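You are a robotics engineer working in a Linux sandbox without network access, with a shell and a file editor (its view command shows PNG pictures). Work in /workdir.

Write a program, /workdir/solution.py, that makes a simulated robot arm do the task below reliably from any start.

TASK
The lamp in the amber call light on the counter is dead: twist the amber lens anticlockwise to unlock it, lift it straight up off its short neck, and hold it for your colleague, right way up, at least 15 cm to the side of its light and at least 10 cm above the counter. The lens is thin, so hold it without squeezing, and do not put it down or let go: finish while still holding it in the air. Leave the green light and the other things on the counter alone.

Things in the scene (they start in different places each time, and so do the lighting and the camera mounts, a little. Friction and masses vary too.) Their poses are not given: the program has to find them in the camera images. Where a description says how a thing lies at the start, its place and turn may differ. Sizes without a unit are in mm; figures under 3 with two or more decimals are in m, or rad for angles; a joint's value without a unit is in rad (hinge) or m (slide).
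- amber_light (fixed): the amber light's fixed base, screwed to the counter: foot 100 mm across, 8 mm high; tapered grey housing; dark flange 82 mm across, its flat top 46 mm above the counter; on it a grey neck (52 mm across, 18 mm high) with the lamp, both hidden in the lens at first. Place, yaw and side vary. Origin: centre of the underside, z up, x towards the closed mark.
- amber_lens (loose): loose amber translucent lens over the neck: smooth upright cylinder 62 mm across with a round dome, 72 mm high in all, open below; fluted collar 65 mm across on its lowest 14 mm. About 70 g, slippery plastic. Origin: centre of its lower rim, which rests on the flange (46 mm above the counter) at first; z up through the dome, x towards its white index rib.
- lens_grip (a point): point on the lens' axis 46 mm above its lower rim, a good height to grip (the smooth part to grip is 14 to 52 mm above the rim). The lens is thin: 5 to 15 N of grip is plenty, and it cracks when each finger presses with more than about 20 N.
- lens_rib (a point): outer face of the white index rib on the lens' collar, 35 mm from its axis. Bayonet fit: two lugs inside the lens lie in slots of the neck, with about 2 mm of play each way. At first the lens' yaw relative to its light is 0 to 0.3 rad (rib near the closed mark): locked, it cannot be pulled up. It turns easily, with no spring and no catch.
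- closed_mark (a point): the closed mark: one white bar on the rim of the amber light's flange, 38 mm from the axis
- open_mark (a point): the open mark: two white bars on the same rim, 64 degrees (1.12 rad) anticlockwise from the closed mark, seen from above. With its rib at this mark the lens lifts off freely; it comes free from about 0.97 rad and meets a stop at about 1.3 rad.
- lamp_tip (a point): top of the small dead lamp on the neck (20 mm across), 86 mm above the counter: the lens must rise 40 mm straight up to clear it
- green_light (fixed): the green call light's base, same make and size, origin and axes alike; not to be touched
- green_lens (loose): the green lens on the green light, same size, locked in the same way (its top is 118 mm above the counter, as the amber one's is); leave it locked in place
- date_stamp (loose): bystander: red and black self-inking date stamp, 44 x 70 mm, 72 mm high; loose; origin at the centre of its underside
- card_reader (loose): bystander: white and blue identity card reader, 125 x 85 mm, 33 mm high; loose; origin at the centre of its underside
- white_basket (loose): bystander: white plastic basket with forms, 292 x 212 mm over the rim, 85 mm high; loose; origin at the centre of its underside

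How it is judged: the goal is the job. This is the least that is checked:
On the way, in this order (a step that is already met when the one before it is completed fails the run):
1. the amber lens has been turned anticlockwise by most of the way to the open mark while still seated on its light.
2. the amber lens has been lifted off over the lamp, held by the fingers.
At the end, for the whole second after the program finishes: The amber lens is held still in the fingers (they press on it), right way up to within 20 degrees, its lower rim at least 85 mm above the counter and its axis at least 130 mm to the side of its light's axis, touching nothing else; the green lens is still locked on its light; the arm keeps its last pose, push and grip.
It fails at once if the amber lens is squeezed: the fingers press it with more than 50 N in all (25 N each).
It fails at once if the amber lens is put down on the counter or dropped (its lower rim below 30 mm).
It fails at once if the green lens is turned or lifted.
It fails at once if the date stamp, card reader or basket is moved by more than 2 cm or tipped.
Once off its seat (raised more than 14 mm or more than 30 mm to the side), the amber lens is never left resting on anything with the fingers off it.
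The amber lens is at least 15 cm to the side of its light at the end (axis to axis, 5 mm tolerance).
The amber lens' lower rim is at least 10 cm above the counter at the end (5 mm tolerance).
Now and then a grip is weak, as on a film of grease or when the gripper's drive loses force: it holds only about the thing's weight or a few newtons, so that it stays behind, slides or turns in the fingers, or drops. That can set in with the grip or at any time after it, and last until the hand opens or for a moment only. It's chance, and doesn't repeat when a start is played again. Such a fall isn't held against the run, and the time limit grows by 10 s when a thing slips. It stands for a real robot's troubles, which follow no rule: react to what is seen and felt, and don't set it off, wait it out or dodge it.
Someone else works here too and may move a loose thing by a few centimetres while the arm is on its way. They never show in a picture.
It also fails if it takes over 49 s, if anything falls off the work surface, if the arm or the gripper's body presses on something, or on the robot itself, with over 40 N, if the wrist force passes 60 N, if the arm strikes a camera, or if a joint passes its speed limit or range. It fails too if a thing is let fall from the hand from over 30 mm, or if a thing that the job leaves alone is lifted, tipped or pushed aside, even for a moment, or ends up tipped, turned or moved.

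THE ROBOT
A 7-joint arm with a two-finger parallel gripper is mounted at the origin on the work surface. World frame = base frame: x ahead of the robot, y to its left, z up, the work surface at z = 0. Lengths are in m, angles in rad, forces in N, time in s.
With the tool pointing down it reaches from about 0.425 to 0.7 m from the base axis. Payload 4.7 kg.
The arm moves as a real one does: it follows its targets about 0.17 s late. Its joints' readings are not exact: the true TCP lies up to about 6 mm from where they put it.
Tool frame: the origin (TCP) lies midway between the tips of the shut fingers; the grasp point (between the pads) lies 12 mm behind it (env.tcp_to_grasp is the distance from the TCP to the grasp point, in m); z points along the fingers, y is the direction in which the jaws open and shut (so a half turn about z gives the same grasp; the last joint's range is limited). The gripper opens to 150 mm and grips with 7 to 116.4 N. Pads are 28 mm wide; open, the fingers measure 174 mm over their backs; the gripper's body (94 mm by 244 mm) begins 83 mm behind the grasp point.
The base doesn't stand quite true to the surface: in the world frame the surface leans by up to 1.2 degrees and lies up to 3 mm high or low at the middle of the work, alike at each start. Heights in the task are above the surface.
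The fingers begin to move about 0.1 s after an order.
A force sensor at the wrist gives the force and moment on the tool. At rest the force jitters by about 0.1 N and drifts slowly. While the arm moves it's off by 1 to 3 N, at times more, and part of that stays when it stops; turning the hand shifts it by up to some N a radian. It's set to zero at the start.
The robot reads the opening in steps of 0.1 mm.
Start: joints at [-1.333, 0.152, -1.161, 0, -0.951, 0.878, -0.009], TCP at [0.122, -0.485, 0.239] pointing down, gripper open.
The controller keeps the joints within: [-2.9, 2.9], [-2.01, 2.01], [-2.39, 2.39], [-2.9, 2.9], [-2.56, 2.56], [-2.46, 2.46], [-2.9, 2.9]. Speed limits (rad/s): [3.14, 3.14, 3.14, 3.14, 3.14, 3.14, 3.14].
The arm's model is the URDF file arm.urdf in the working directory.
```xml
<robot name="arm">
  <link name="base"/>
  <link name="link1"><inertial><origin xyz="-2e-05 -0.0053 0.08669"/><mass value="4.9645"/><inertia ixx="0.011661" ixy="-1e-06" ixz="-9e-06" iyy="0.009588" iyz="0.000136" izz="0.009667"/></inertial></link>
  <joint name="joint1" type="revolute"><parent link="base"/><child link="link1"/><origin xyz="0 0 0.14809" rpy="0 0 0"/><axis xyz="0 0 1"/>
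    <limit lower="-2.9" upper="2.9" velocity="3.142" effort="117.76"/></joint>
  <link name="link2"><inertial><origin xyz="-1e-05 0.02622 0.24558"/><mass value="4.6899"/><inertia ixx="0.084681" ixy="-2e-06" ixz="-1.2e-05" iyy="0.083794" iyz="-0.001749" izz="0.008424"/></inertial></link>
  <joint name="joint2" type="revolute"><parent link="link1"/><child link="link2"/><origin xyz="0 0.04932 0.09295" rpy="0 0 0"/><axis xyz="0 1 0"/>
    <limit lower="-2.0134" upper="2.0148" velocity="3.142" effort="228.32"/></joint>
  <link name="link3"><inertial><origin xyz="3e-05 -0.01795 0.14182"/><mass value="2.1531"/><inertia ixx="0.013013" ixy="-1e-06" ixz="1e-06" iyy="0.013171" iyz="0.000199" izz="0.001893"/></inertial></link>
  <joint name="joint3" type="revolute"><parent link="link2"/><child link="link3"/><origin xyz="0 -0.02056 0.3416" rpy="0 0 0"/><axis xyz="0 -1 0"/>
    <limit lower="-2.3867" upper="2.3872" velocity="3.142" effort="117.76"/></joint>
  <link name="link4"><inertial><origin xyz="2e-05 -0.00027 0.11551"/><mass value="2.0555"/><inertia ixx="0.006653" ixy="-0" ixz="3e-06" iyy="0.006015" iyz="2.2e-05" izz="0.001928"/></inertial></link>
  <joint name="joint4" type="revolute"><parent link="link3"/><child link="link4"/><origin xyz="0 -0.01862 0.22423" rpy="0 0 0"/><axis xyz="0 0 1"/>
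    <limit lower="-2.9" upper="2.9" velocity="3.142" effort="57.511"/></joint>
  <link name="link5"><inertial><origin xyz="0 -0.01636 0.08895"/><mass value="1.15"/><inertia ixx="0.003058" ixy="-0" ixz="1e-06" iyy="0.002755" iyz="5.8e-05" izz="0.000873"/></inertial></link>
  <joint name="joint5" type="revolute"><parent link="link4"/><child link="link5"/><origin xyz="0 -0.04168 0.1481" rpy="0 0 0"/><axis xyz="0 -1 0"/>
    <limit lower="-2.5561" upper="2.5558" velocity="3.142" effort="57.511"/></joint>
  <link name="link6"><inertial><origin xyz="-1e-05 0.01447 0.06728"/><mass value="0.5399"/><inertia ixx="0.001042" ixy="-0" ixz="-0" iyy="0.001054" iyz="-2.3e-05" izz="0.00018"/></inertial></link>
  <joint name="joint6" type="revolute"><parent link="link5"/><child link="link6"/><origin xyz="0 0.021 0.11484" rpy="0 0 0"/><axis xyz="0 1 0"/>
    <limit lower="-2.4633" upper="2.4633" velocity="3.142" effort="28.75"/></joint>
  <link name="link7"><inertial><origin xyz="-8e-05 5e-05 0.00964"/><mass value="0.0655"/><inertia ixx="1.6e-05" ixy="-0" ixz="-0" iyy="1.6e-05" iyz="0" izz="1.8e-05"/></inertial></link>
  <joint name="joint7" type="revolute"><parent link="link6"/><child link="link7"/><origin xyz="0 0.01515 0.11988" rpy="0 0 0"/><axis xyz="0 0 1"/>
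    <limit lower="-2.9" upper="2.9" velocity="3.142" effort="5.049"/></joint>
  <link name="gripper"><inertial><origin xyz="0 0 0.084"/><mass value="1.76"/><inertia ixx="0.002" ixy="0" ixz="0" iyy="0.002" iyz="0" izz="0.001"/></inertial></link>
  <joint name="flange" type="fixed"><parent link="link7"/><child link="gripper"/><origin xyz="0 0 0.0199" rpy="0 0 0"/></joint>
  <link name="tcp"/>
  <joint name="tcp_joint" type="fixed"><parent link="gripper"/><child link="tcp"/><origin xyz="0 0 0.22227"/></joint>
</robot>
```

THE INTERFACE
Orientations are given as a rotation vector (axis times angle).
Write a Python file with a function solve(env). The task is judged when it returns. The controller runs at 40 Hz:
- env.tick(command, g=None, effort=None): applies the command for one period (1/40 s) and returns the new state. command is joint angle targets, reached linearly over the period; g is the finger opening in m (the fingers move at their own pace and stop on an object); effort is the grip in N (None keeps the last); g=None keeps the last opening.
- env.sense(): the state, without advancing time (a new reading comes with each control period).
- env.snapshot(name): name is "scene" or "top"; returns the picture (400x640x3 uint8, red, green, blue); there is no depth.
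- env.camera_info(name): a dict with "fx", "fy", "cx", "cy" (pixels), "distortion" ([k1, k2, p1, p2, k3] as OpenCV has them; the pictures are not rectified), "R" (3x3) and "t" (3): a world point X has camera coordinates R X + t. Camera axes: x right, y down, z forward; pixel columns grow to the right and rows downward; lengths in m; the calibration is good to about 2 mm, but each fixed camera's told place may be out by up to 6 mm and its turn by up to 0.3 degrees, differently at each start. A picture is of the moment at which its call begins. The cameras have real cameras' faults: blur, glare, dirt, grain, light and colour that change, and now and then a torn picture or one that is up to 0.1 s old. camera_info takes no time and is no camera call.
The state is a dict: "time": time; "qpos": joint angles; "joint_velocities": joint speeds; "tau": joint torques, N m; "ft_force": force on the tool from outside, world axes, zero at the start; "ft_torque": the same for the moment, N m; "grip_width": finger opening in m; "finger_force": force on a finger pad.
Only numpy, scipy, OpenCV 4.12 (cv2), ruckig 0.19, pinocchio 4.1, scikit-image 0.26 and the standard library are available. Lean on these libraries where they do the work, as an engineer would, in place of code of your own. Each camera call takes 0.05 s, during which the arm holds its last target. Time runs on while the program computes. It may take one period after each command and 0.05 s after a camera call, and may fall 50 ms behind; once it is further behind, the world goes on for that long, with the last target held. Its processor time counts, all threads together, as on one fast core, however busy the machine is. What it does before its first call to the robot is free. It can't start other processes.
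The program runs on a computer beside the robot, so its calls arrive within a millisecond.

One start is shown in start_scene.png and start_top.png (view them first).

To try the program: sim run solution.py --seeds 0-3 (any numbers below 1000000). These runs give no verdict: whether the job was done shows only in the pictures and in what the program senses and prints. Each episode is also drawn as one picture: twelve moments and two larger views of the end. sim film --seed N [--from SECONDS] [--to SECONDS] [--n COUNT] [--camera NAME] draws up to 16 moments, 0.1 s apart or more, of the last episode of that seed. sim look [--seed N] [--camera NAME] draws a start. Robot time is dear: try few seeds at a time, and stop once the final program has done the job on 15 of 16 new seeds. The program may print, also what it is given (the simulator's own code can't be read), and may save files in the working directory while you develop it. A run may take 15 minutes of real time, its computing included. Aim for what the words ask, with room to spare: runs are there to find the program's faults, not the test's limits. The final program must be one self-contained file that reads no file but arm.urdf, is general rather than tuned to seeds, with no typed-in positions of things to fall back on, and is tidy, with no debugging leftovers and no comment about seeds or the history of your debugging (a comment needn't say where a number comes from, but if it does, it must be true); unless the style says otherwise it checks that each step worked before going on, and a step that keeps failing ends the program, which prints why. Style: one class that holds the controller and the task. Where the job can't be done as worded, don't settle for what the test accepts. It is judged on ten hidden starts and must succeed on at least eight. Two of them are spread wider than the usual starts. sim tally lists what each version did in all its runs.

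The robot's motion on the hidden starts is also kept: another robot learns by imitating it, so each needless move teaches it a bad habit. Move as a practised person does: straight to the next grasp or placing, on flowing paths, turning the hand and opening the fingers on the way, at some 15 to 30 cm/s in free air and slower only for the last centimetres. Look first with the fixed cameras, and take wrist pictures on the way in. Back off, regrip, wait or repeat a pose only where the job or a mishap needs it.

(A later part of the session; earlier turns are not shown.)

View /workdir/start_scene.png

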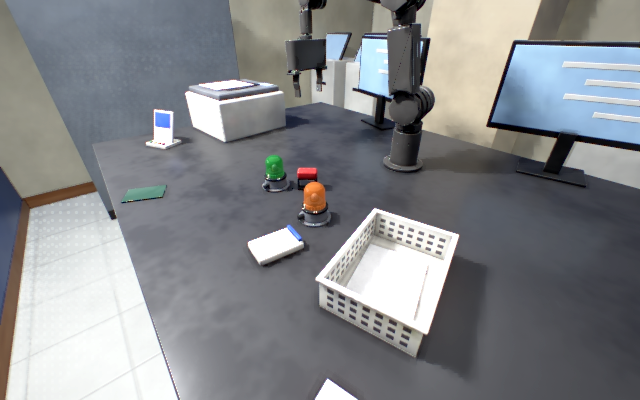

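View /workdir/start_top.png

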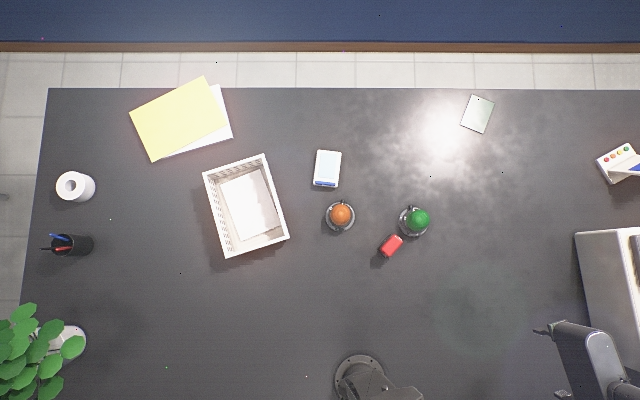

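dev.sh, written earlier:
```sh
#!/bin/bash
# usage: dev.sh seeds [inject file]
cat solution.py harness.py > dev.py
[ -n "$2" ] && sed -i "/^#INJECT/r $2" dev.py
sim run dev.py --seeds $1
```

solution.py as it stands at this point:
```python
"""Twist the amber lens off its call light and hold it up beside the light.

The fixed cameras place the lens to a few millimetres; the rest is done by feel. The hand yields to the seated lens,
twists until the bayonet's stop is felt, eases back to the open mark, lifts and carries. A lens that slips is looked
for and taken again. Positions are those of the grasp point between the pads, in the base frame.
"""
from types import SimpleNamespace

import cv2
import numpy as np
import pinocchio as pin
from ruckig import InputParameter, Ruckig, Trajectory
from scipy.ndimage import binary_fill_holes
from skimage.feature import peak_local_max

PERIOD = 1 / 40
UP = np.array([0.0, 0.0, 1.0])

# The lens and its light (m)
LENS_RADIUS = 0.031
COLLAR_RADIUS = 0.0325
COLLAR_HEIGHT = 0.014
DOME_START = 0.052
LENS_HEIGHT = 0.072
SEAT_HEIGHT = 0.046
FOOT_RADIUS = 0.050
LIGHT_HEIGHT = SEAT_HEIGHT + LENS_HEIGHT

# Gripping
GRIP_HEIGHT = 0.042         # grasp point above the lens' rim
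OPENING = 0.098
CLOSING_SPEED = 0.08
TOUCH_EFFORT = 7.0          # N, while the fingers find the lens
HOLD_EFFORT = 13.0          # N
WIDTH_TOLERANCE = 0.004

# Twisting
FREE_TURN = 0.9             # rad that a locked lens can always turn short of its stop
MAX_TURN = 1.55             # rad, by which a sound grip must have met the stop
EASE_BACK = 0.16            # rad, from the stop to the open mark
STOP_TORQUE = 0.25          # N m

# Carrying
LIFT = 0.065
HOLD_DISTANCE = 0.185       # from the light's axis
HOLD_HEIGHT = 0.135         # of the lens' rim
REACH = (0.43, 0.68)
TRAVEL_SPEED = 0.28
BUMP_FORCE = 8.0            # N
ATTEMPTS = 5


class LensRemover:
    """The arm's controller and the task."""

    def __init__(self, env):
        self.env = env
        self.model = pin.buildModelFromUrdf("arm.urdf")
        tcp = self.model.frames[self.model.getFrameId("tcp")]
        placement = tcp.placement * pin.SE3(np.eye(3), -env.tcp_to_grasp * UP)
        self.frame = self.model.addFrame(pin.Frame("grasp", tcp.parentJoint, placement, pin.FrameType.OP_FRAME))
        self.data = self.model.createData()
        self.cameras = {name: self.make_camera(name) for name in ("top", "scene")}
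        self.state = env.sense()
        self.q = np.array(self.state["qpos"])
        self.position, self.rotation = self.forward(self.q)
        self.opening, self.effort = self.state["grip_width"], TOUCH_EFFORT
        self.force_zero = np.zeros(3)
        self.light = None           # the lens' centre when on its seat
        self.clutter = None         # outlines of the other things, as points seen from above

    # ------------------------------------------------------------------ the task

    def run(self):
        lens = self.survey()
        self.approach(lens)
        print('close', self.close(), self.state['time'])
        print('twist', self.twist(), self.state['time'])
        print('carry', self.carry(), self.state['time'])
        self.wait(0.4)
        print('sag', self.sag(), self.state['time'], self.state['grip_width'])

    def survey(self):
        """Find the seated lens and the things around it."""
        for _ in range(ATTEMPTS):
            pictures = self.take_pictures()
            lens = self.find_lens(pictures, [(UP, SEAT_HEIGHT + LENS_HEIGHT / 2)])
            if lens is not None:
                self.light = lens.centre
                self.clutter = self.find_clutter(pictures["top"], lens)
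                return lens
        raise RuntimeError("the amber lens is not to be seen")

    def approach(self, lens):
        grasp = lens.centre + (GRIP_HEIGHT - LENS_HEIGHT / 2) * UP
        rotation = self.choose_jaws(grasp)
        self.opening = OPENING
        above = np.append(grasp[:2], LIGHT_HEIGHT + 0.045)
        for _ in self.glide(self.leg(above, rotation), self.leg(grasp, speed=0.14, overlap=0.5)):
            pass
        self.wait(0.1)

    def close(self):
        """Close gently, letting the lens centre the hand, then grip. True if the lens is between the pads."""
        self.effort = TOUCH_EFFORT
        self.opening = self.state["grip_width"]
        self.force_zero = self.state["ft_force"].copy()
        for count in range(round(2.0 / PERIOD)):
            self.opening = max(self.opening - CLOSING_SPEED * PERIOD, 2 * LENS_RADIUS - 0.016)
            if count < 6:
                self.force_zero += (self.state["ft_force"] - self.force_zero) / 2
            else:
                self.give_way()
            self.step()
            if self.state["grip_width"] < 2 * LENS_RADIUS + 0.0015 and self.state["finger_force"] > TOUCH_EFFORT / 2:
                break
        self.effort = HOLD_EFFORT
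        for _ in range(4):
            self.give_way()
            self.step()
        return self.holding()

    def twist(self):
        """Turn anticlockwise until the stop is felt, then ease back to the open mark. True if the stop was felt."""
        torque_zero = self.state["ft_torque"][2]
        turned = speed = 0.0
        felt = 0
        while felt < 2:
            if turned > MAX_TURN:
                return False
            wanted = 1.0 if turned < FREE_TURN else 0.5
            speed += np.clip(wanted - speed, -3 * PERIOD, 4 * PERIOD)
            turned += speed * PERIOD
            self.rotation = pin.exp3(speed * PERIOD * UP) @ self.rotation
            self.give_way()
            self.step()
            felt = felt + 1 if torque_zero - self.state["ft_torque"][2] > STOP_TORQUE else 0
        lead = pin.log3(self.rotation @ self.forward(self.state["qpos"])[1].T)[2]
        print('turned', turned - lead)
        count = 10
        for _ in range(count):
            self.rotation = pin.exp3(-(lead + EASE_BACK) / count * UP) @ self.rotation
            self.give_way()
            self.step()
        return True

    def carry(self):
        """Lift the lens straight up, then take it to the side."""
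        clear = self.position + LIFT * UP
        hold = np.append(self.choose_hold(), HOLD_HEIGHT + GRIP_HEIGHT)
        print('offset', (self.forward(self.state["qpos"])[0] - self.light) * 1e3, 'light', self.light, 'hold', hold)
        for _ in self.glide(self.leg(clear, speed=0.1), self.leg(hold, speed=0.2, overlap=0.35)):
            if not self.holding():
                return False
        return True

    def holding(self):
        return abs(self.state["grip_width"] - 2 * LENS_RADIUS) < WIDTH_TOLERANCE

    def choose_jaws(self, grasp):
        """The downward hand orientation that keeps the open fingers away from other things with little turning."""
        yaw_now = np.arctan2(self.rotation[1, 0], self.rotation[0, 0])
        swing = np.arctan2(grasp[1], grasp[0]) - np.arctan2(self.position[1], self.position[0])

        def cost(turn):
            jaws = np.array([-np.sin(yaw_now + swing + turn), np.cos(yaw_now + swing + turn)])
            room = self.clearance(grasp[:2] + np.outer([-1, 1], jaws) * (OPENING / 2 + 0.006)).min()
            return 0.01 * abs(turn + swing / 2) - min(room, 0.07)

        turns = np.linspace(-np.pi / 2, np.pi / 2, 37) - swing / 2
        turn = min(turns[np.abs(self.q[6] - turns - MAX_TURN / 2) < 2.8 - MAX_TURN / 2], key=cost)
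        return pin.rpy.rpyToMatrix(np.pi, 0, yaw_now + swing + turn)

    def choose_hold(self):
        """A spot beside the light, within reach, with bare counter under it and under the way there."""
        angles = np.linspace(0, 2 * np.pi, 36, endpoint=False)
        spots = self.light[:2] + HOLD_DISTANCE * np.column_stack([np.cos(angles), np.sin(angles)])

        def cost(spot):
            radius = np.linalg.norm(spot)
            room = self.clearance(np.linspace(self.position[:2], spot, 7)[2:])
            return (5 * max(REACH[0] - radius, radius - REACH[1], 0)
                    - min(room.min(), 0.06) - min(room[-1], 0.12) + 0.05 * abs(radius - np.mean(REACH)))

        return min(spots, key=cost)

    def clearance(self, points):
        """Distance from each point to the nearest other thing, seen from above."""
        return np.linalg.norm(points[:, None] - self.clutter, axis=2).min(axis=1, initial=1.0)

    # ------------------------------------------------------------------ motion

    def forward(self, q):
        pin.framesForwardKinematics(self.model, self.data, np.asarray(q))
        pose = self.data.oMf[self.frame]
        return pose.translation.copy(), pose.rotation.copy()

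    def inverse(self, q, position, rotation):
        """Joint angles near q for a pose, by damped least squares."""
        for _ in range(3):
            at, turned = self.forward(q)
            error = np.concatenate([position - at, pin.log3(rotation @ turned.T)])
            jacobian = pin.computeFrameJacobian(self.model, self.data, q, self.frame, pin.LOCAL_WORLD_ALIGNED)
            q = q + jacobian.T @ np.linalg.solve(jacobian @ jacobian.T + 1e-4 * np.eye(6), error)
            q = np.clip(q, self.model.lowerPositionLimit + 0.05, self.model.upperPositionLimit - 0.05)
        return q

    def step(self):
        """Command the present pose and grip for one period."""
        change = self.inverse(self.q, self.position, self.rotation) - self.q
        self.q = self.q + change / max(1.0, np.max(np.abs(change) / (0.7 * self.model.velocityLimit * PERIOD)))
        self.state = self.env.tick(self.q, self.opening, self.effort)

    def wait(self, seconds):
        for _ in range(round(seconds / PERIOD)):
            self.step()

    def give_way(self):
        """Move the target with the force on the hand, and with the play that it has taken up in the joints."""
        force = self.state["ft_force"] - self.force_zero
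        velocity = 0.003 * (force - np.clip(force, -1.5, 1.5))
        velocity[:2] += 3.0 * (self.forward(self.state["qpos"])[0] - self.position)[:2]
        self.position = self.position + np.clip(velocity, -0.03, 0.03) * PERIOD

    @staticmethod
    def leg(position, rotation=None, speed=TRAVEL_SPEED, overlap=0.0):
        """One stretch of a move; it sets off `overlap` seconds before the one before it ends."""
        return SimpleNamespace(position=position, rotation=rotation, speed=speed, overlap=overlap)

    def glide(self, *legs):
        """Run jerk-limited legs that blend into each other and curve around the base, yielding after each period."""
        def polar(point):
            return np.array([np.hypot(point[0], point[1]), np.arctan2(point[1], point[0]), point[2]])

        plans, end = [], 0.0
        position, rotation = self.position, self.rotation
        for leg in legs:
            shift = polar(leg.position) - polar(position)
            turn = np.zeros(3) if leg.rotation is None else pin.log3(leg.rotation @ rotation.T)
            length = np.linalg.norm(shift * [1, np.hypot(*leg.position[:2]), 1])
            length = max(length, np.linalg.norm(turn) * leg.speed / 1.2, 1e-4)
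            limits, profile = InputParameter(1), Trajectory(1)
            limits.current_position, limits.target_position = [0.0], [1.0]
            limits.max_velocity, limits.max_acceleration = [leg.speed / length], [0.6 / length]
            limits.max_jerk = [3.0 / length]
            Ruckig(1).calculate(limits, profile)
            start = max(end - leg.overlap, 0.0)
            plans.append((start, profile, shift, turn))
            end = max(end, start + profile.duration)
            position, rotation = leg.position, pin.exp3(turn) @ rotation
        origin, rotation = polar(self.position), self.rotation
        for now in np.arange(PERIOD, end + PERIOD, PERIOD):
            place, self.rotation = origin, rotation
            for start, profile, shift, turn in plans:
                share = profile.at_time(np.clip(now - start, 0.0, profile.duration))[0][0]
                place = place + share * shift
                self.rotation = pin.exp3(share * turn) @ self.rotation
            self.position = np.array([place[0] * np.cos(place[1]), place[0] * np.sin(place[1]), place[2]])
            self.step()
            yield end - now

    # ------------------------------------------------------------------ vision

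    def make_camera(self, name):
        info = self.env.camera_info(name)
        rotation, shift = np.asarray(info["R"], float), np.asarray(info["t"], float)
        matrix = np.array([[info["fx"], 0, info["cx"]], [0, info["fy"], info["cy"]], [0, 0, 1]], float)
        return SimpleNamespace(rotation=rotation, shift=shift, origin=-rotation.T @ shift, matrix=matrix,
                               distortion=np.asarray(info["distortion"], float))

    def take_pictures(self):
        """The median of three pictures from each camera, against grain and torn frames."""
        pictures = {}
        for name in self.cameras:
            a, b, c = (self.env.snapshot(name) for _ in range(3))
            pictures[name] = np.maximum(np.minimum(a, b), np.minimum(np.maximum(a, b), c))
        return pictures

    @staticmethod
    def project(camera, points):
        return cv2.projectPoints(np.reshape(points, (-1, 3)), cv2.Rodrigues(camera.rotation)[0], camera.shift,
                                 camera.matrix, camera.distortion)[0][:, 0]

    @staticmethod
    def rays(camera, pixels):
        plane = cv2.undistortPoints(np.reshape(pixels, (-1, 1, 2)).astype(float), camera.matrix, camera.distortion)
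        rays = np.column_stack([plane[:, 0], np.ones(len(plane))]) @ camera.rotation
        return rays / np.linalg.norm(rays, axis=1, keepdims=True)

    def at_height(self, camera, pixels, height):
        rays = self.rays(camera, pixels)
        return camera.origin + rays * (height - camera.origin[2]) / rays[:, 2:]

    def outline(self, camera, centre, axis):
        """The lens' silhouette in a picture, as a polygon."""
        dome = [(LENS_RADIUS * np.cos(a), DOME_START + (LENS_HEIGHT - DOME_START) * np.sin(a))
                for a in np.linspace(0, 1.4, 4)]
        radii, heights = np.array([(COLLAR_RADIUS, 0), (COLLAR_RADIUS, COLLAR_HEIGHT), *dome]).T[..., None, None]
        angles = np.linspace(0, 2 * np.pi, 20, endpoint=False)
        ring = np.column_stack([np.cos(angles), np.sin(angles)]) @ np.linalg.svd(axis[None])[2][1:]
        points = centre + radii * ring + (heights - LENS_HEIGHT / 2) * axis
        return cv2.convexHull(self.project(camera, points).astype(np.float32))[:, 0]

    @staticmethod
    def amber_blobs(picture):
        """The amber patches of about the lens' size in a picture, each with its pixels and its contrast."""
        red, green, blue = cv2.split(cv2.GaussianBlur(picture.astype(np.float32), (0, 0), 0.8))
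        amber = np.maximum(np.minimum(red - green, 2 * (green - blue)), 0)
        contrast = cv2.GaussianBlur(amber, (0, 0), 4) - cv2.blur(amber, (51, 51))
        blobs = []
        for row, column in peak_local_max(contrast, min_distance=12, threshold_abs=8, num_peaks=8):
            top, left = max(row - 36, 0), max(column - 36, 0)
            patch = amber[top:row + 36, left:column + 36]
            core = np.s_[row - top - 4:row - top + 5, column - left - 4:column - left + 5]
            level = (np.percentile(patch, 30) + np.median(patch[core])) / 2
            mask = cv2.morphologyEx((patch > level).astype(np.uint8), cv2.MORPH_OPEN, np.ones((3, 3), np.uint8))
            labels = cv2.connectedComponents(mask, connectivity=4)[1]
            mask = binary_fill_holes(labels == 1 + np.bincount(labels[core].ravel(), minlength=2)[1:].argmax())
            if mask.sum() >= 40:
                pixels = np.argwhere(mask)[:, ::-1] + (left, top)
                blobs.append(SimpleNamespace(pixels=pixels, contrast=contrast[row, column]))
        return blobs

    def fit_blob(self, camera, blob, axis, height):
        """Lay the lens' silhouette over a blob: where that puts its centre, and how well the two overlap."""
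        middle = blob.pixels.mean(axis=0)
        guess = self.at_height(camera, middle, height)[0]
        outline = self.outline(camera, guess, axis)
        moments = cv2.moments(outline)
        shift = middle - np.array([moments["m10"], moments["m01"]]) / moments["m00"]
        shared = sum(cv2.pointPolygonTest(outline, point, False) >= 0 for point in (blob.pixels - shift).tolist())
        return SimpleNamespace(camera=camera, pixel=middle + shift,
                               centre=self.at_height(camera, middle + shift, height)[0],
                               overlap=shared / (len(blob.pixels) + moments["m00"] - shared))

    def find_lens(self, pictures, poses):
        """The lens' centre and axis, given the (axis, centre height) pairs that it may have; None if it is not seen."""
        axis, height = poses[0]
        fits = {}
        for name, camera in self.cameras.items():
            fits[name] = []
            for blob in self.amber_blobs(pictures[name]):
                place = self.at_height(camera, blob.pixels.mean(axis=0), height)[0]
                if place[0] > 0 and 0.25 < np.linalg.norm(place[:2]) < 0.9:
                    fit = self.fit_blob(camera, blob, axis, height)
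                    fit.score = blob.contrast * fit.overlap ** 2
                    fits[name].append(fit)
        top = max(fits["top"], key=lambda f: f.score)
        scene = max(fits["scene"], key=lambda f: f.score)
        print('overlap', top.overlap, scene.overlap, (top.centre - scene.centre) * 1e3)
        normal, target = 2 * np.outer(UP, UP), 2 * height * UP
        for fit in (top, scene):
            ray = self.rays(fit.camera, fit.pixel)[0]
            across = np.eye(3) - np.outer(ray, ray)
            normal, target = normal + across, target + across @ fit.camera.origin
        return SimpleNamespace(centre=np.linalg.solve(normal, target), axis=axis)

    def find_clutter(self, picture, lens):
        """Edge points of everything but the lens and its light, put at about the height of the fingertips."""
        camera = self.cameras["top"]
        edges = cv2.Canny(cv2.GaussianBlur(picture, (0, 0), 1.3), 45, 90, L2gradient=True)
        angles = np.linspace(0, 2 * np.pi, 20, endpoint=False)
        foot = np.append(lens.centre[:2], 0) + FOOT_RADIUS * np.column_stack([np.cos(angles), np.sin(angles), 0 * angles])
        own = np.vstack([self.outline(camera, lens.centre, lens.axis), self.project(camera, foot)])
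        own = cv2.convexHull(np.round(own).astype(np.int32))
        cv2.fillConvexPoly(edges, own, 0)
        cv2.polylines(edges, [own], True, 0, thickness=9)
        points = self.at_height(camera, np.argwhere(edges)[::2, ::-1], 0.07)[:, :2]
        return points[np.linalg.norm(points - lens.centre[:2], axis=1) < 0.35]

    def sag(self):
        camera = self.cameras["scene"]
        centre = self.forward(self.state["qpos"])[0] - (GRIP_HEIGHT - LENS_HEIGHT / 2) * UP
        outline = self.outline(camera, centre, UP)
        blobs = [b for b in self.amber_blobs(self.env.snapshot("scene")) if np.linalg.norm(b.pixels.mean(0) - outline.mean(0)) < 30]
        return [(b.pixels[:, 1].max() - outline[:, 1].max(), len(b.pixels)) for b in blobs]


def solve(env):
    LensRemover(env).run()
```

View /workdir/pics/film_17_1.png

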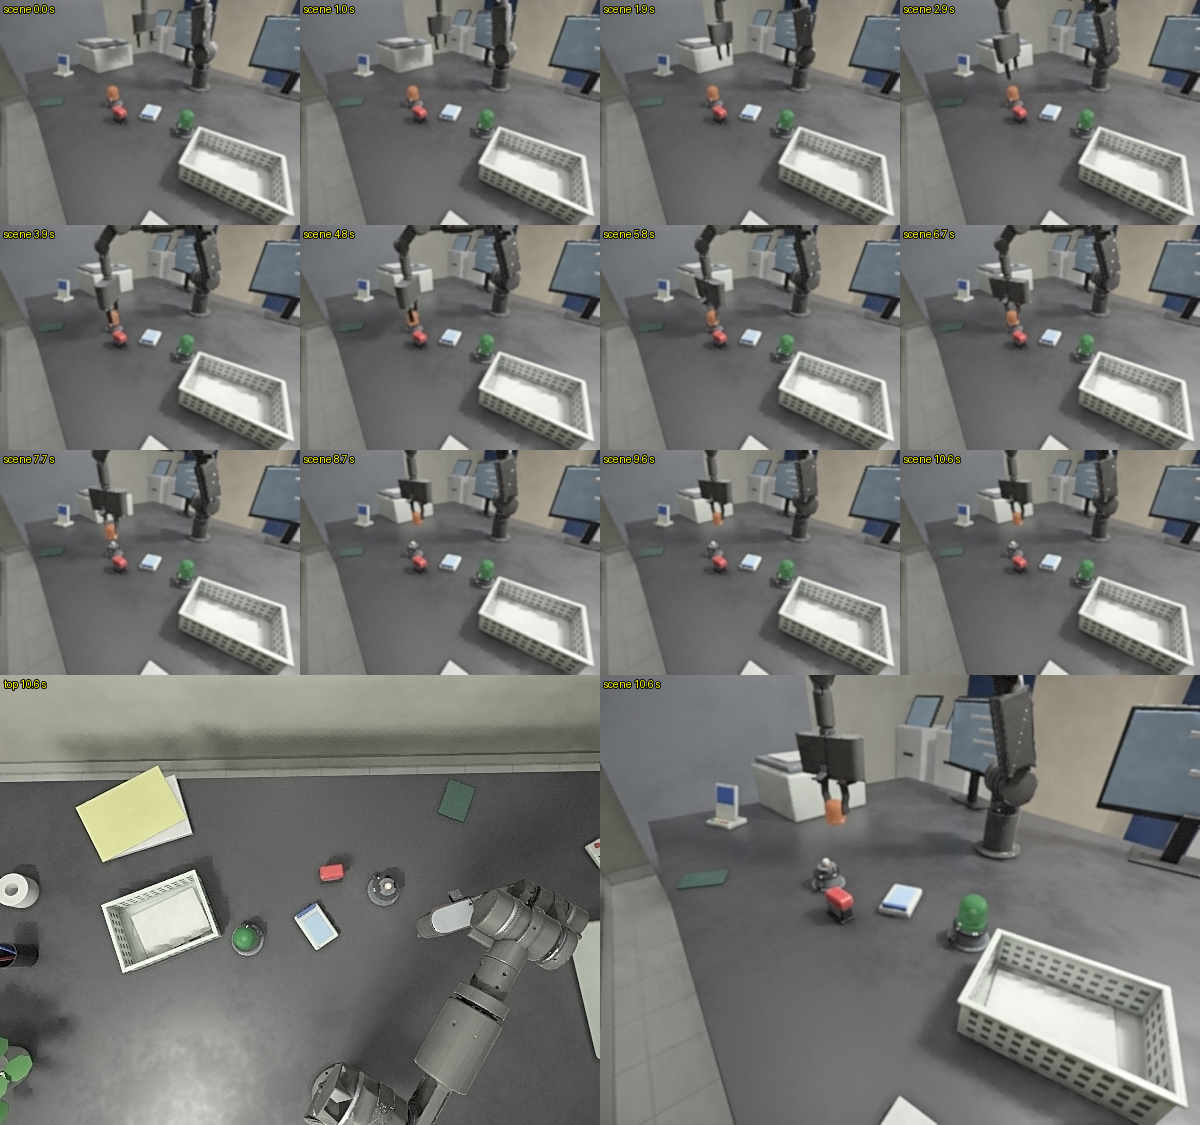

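```bash
cd /workdir; python3 - <<'E'
s=open('solution.py').read()
s=s.replace("""        velocity = 0.003 * (force - np.clip(force, -1.5, 1.5))
        velocity[:2] += 3.0 * (self.forward(self.state["qpos"])[0] - self.position)[:2]
        self.position = self.position + np.clip(velocity, -0.03, 0.03) * PERIOD
""","""        velocity = 0.003 * (force - np.clip(force, -2.0, 2.0))
        self.position = self.position + np.clip(velocity, -0.02, 0.02) * PERIOD
""").replace("Move the target with the force on the hand, and with the play that it has taken up in the joints.","Move the target with the force on the hand.")
s=s.replace("""        print('twist', self.twist(), self.state['time'])
""","""        for _ in range(3):
            ok=self.twist()
            print('twist', ok, self.state['time'])
            if ok: break
            self.opening=0.08; self.wait(0.4); self.close()
""").replace("LIFT = 0.065","LIFT = 0.085").replace("HOLD_HEIGHT = 0.135","HOLD_HEIGHT = 0.140").replace("WIDTH_TOLERANCE = 0.004","WIDTH_TOLERANCE = 0.014").replace("2 * LENS_RADIUS - 0.016","2 * LENS_RADIUS - 0.02")
s=s.replace("""        self.wait(0.4)
        print('sag', self.sag(), self.state['time'], self.state['grip_width'])
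""","""        for _ in range(2):
            self.wait(0.4)
            print('sag', self.sag(), self.state['time'], self.state['grip_width'], self.state['finger_force'])
""")
open('solution.py','w').write(s)
E
./dev.sh 4-13 | grep -v drawn
```

```text
seed 4: ran (13.75 s)
  peaks (forces smoothed over 0.04 s; joint_speed as a share of its limit): {'wrist_N': 10.59, 'joint_speed': 0.36}
  printed:
    overlap 0.9506052528425027 0.915837330736217 [1.343 5.564 0.   ]
    close True 5.525
    twist False 7.775
    turned 0.029669933022232586
    twist True 9.125
    offset [ 6.004 -0.399  7.447] light [0.602 0.111 0.083] hold [ 0.602 -0.074  0.182]
    carry True 11.45
    sag [(np.float64(-1.2620086669921875), 407)] 11.85 0.062715 12.998892824829795
    sag [(np.float64(-1.393707275390625), 408)] 12.3 0.062715 12.999052325414482
    LOG x602_y+111 end 12.3 maxff 13.0 approac@0.3(5N) close@4.9(6N) twist@5.5(8N) run@7.8(1N) close@8.2(1N) twist@8.7(4N) carry@9.2(11N) run@11.5(3N)
seed 5: ran (10.32 s)
  peaks (forces smoothed over 0.04 s; joint_speed as a share of its limit): {'wrist_N': 7.54, 'joint_speed': 0.33}
  printed:
    overlap 0.9156195572126321 0.9442325584704591 [-3.118  7.237  0.   ]
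    close True 3.7
    turned 1.1709435314452117
    twist True 5.625
    offset [-2.504 -5.05   6.384] light [ 0.435 -0.236  0.082] hold [ 0.371 -0.41   0.182]
    carry True 8.025
    sag [(np.float64(-0.6832427978515625), 228)] 8.425 0.062826 12.998374858733541
    sag [(np.float64(-0.6405487060546875), 223)] 8.875 0.062826 12.998127490101297
    LOG x435_y-236 end 8.9 maxff 13.0 approac@0.3(8N) close@3.0(1N) twist@3.7(5N) carry@5.7(6N) run@8.1(4N)
seed 6: ran (13.85 s)
  peaks (forces smoothed over 0.04 s; joint_speed as a share of its limit): {'wrist_N': 16.24, 'joint_speed': 0.36}
  printed:
    overlap 0.9753080182609825 0.8999006749792388 [-1.931  2.386  0.   ]
    close True 5.575
    twist False 7.825
    turned 0.07362982142436705
    twist True 9.275
    offset [ 1.567 -4.183  5.676] light [0.551 0.168 0.082] hold [0.459 0.008 0.182]
    carry True 11.55
    sag [(np.float64(-0.37396240234375), 529)] 11.95 0.061827 12.938673999742605
    sag [(np.float64(-0.3951568603515625), 521)] 12.4 0.061827 12.938553514250088
    LOG x551_y+168 end 12.4 maxff 13.0 approac@0.3(4N) close@4.9(5N) twist@5.6(5N) run@7.8(1N) close@8.2(4N) twist@8.7(13N) carry@9.3(9N) run@11.6(1N)
seed 7: ran (11.1 s)
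  peaks (forces smoothed over 0.04 s; joint_speed as a share of its limit): {'wrist_N': 6.91, 'joint_speed': 0.32}
  printed:
    overlap 0.8649080133327198 0.9067125215444445 [ 7.216 -1.989  0.   ]
    close True 4.45
    turned 1.231185873421296
    twist True 6.5
    offset [-1.931 -6.053  6.485] light [ 0.58  -0.208  0.083] hold [ 0.439 -0.327  0.182]
    carry True 8.8
    sag [(np.float64(-0.1925811767578125), 264)] 9.2 0.061827 12.991464883089066
    sag [(np.float64(-0.8085784912109375), 265)] 9.65 0.061827 12.991790450178087
    LOG x580_y-208 end 9.7 maxff 13.0 approac@0.3(5N) close@3.8(1N) twist@4.5(5N) carry@6.5(11N) run@8.8(4N)
seed 8: ran (12.85 s)
  peaks (forces smoothed over 0.04 s; joint_speed as a share of its limit): {'wrist_N': 7.34, 'joint_speed': 0.33}
  printed:
    overlap 0.9194704237340368 0.8574405037049042 [-6.054 -5.367  0.   ]
    close True 6.175
    turned 1.243066676097323
    twist True 8.225
    offset [ 0.488 -0.127  6.57 ] light [0.531 0.29  0.081] hold [0.563 0.107 0.182]
    carry True 10.55
    sag [(np.float64(0.541290283203125), 626)] 10.95 0.062937 12.997723828795102
    sag [(np.float64(0.5136871337890625), 627)] 11.4 0.062937 12.99812672747592
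    LOG x531_y+290 end 11.4 maxff 13.0 approac@0.3(6N) close@5.5(1N) twist@6.2(5N) carry@8.2(9N) run@10.6(1N)
seed 9: ran (11.52 s)
  peaks (forces smoothed over 0.04 s; joint_speed as a share of its limit): {'wrist_N': 7.96, 'joint_speed': 0.32}
  printed:
    overlap 0.9395892795517458 0.8946185833390367 [10.346 -1.696  0.   ]
    close True 4.825
    turned 1.2582975842972202
    twist True 6.925
    offset [-4.291 -9.591  8.135] light [ 0.656 -0.199  0.083] hold [ 0.482 -0.262  0.182]
    carry True 9.225
    sag [(np.float64(1.74200439453125), 300)] 9.625 0.061605 12.999880765273701
    sag [(np.float64(1.123046875), 293)] 10.075 0.061605 13.000143104000017
    LOG x656_y-199 end 10.1 maxff 13.0 approac@0.3(3N) close@4.2(6N) twist@4.8(7N) carry@7.0(7N) run@9.2(6N)
seed 10: ran (11.65 s)
  peaks (forces smoothed over 0.04 s; joint_speed as a share of its limit): {'wrist_N': 7.97, 'joint_speed': 0.33}
  printed:
    overlap 0.9473380971653227 0.8994786774724188 [-0.656 -4.639  0.   ]
    close True 5.125
    turned 1.1229339285171713
    twist True 6.95
    offset [ 1.569 -6.586  6.284] light [0.556 0.062 0.081] hold [0.619 0.236 0.182]
    carry True 9.35
    sag [(np.float64(-0.00457763671875), 939)] 9.75 0.06216 12.999986924696714
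    sag [(np.float64(0.0893402099609375), 948)] 10.2 0.06216 13.000210201134905
    LOG x556_y+062 end 10.2 maxff 13.0 approac@0.3(5N) close@4.5(4N) twist@5.2(5N) carry@7.0(11N) run@9.4(3N)
seed 11: ran (11.35 s)
  peaks (forces smoothed over 0.04 s; joint_speed as a share of its limit): {'wrist_N': 13.25, 'joint_speed': 0.32}
  printed:
    overlap 0.9548742459774517 0.877019776473347 [-5.371  0.251  0.   ]
    close True 4.925
    turned 1.0906289683587964
    twist True 6.675
    offset [ 5.032 -1.161  7.683] light [0.493 0.093 0.081] hold [ 0.634 -0.026  0.182]
    carry True 9.05
    sag [(np.float64(-0.3210906982421875), 395)] 9.45 0.062826 12.984902935759237
    sag [(np.float64(0.02398681640625), 386)] 9.9 0.062826 12.984470840751783
    LOG x493_y+093 end 9.9 maxff 13.0 approac@0.3(8N) close@4.3(6N) twist@5.0(8N) carry@6.7(6N) run@9.1(4N)
seed 12: ran (10.47 s)
  peaks (forces smoothed over 0.04 s; joint_speed as a share of its limit): {'wrist_N': 6.64, 'joint_speed': 0.32}
  printed:
    overlap 0.838639131246844 0.9212891453041969 [-0.05  -0.261  0.   ]
    close True 3.775
    turned 1.2311980738217805
    twist True 5.825
    offset [-3.517 -7.453  6.418] light [ 0.47  -0.297  0.082] hold [ 0.351 -0.439  0.182]
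    carry True 8.175
    sag [(np.float64(0.6942138671875), 219)] 8.575 0.061605 13.004106132961812
    sag [(np.float64(0.827606201171875), 222)] 9.025 0.061605 13.004053156943574
    LOG x470_y-297 end 9.1 maxff 13.0 approac@0.3(6N) close@3.1(4N) twist@3.8(4N) carry@5.8(10N) run@8.2(8N)
seed 13: ran (10.72 s)
  peaks (forces smoothed over 0.04 s; joint_speed as a share of its limit): {'wrist_N': 9.13, 'joint_speed': 0.32}
  printed:
    overlap 0.9042495497832063 0.9260166202642135 [10.582  2.391  0.   ]
    close True 4.1
    turned 1.2283557721926586
    twist True 6.125
    offset [-3.643 -8.293  6.305] light [ 0.521 -0.23   0.083] hold [ 0.402 -0.372  0.182]
    carry True 8.425
    sag [(np.float64(0.305908203125), 234)] 8.825 0.061827 12.99917047843337
    sag [(np.float64(-0.412109375), 225)] 9.275 0.061827 12.999134045094252
    LOG x521_y-230 end 9.3 maxff 13.0 approac@0.3(6N) close@3.4(4N) twist@4.1(7N) carry@6.2(7N) run@8.4(7N)
10 run
```

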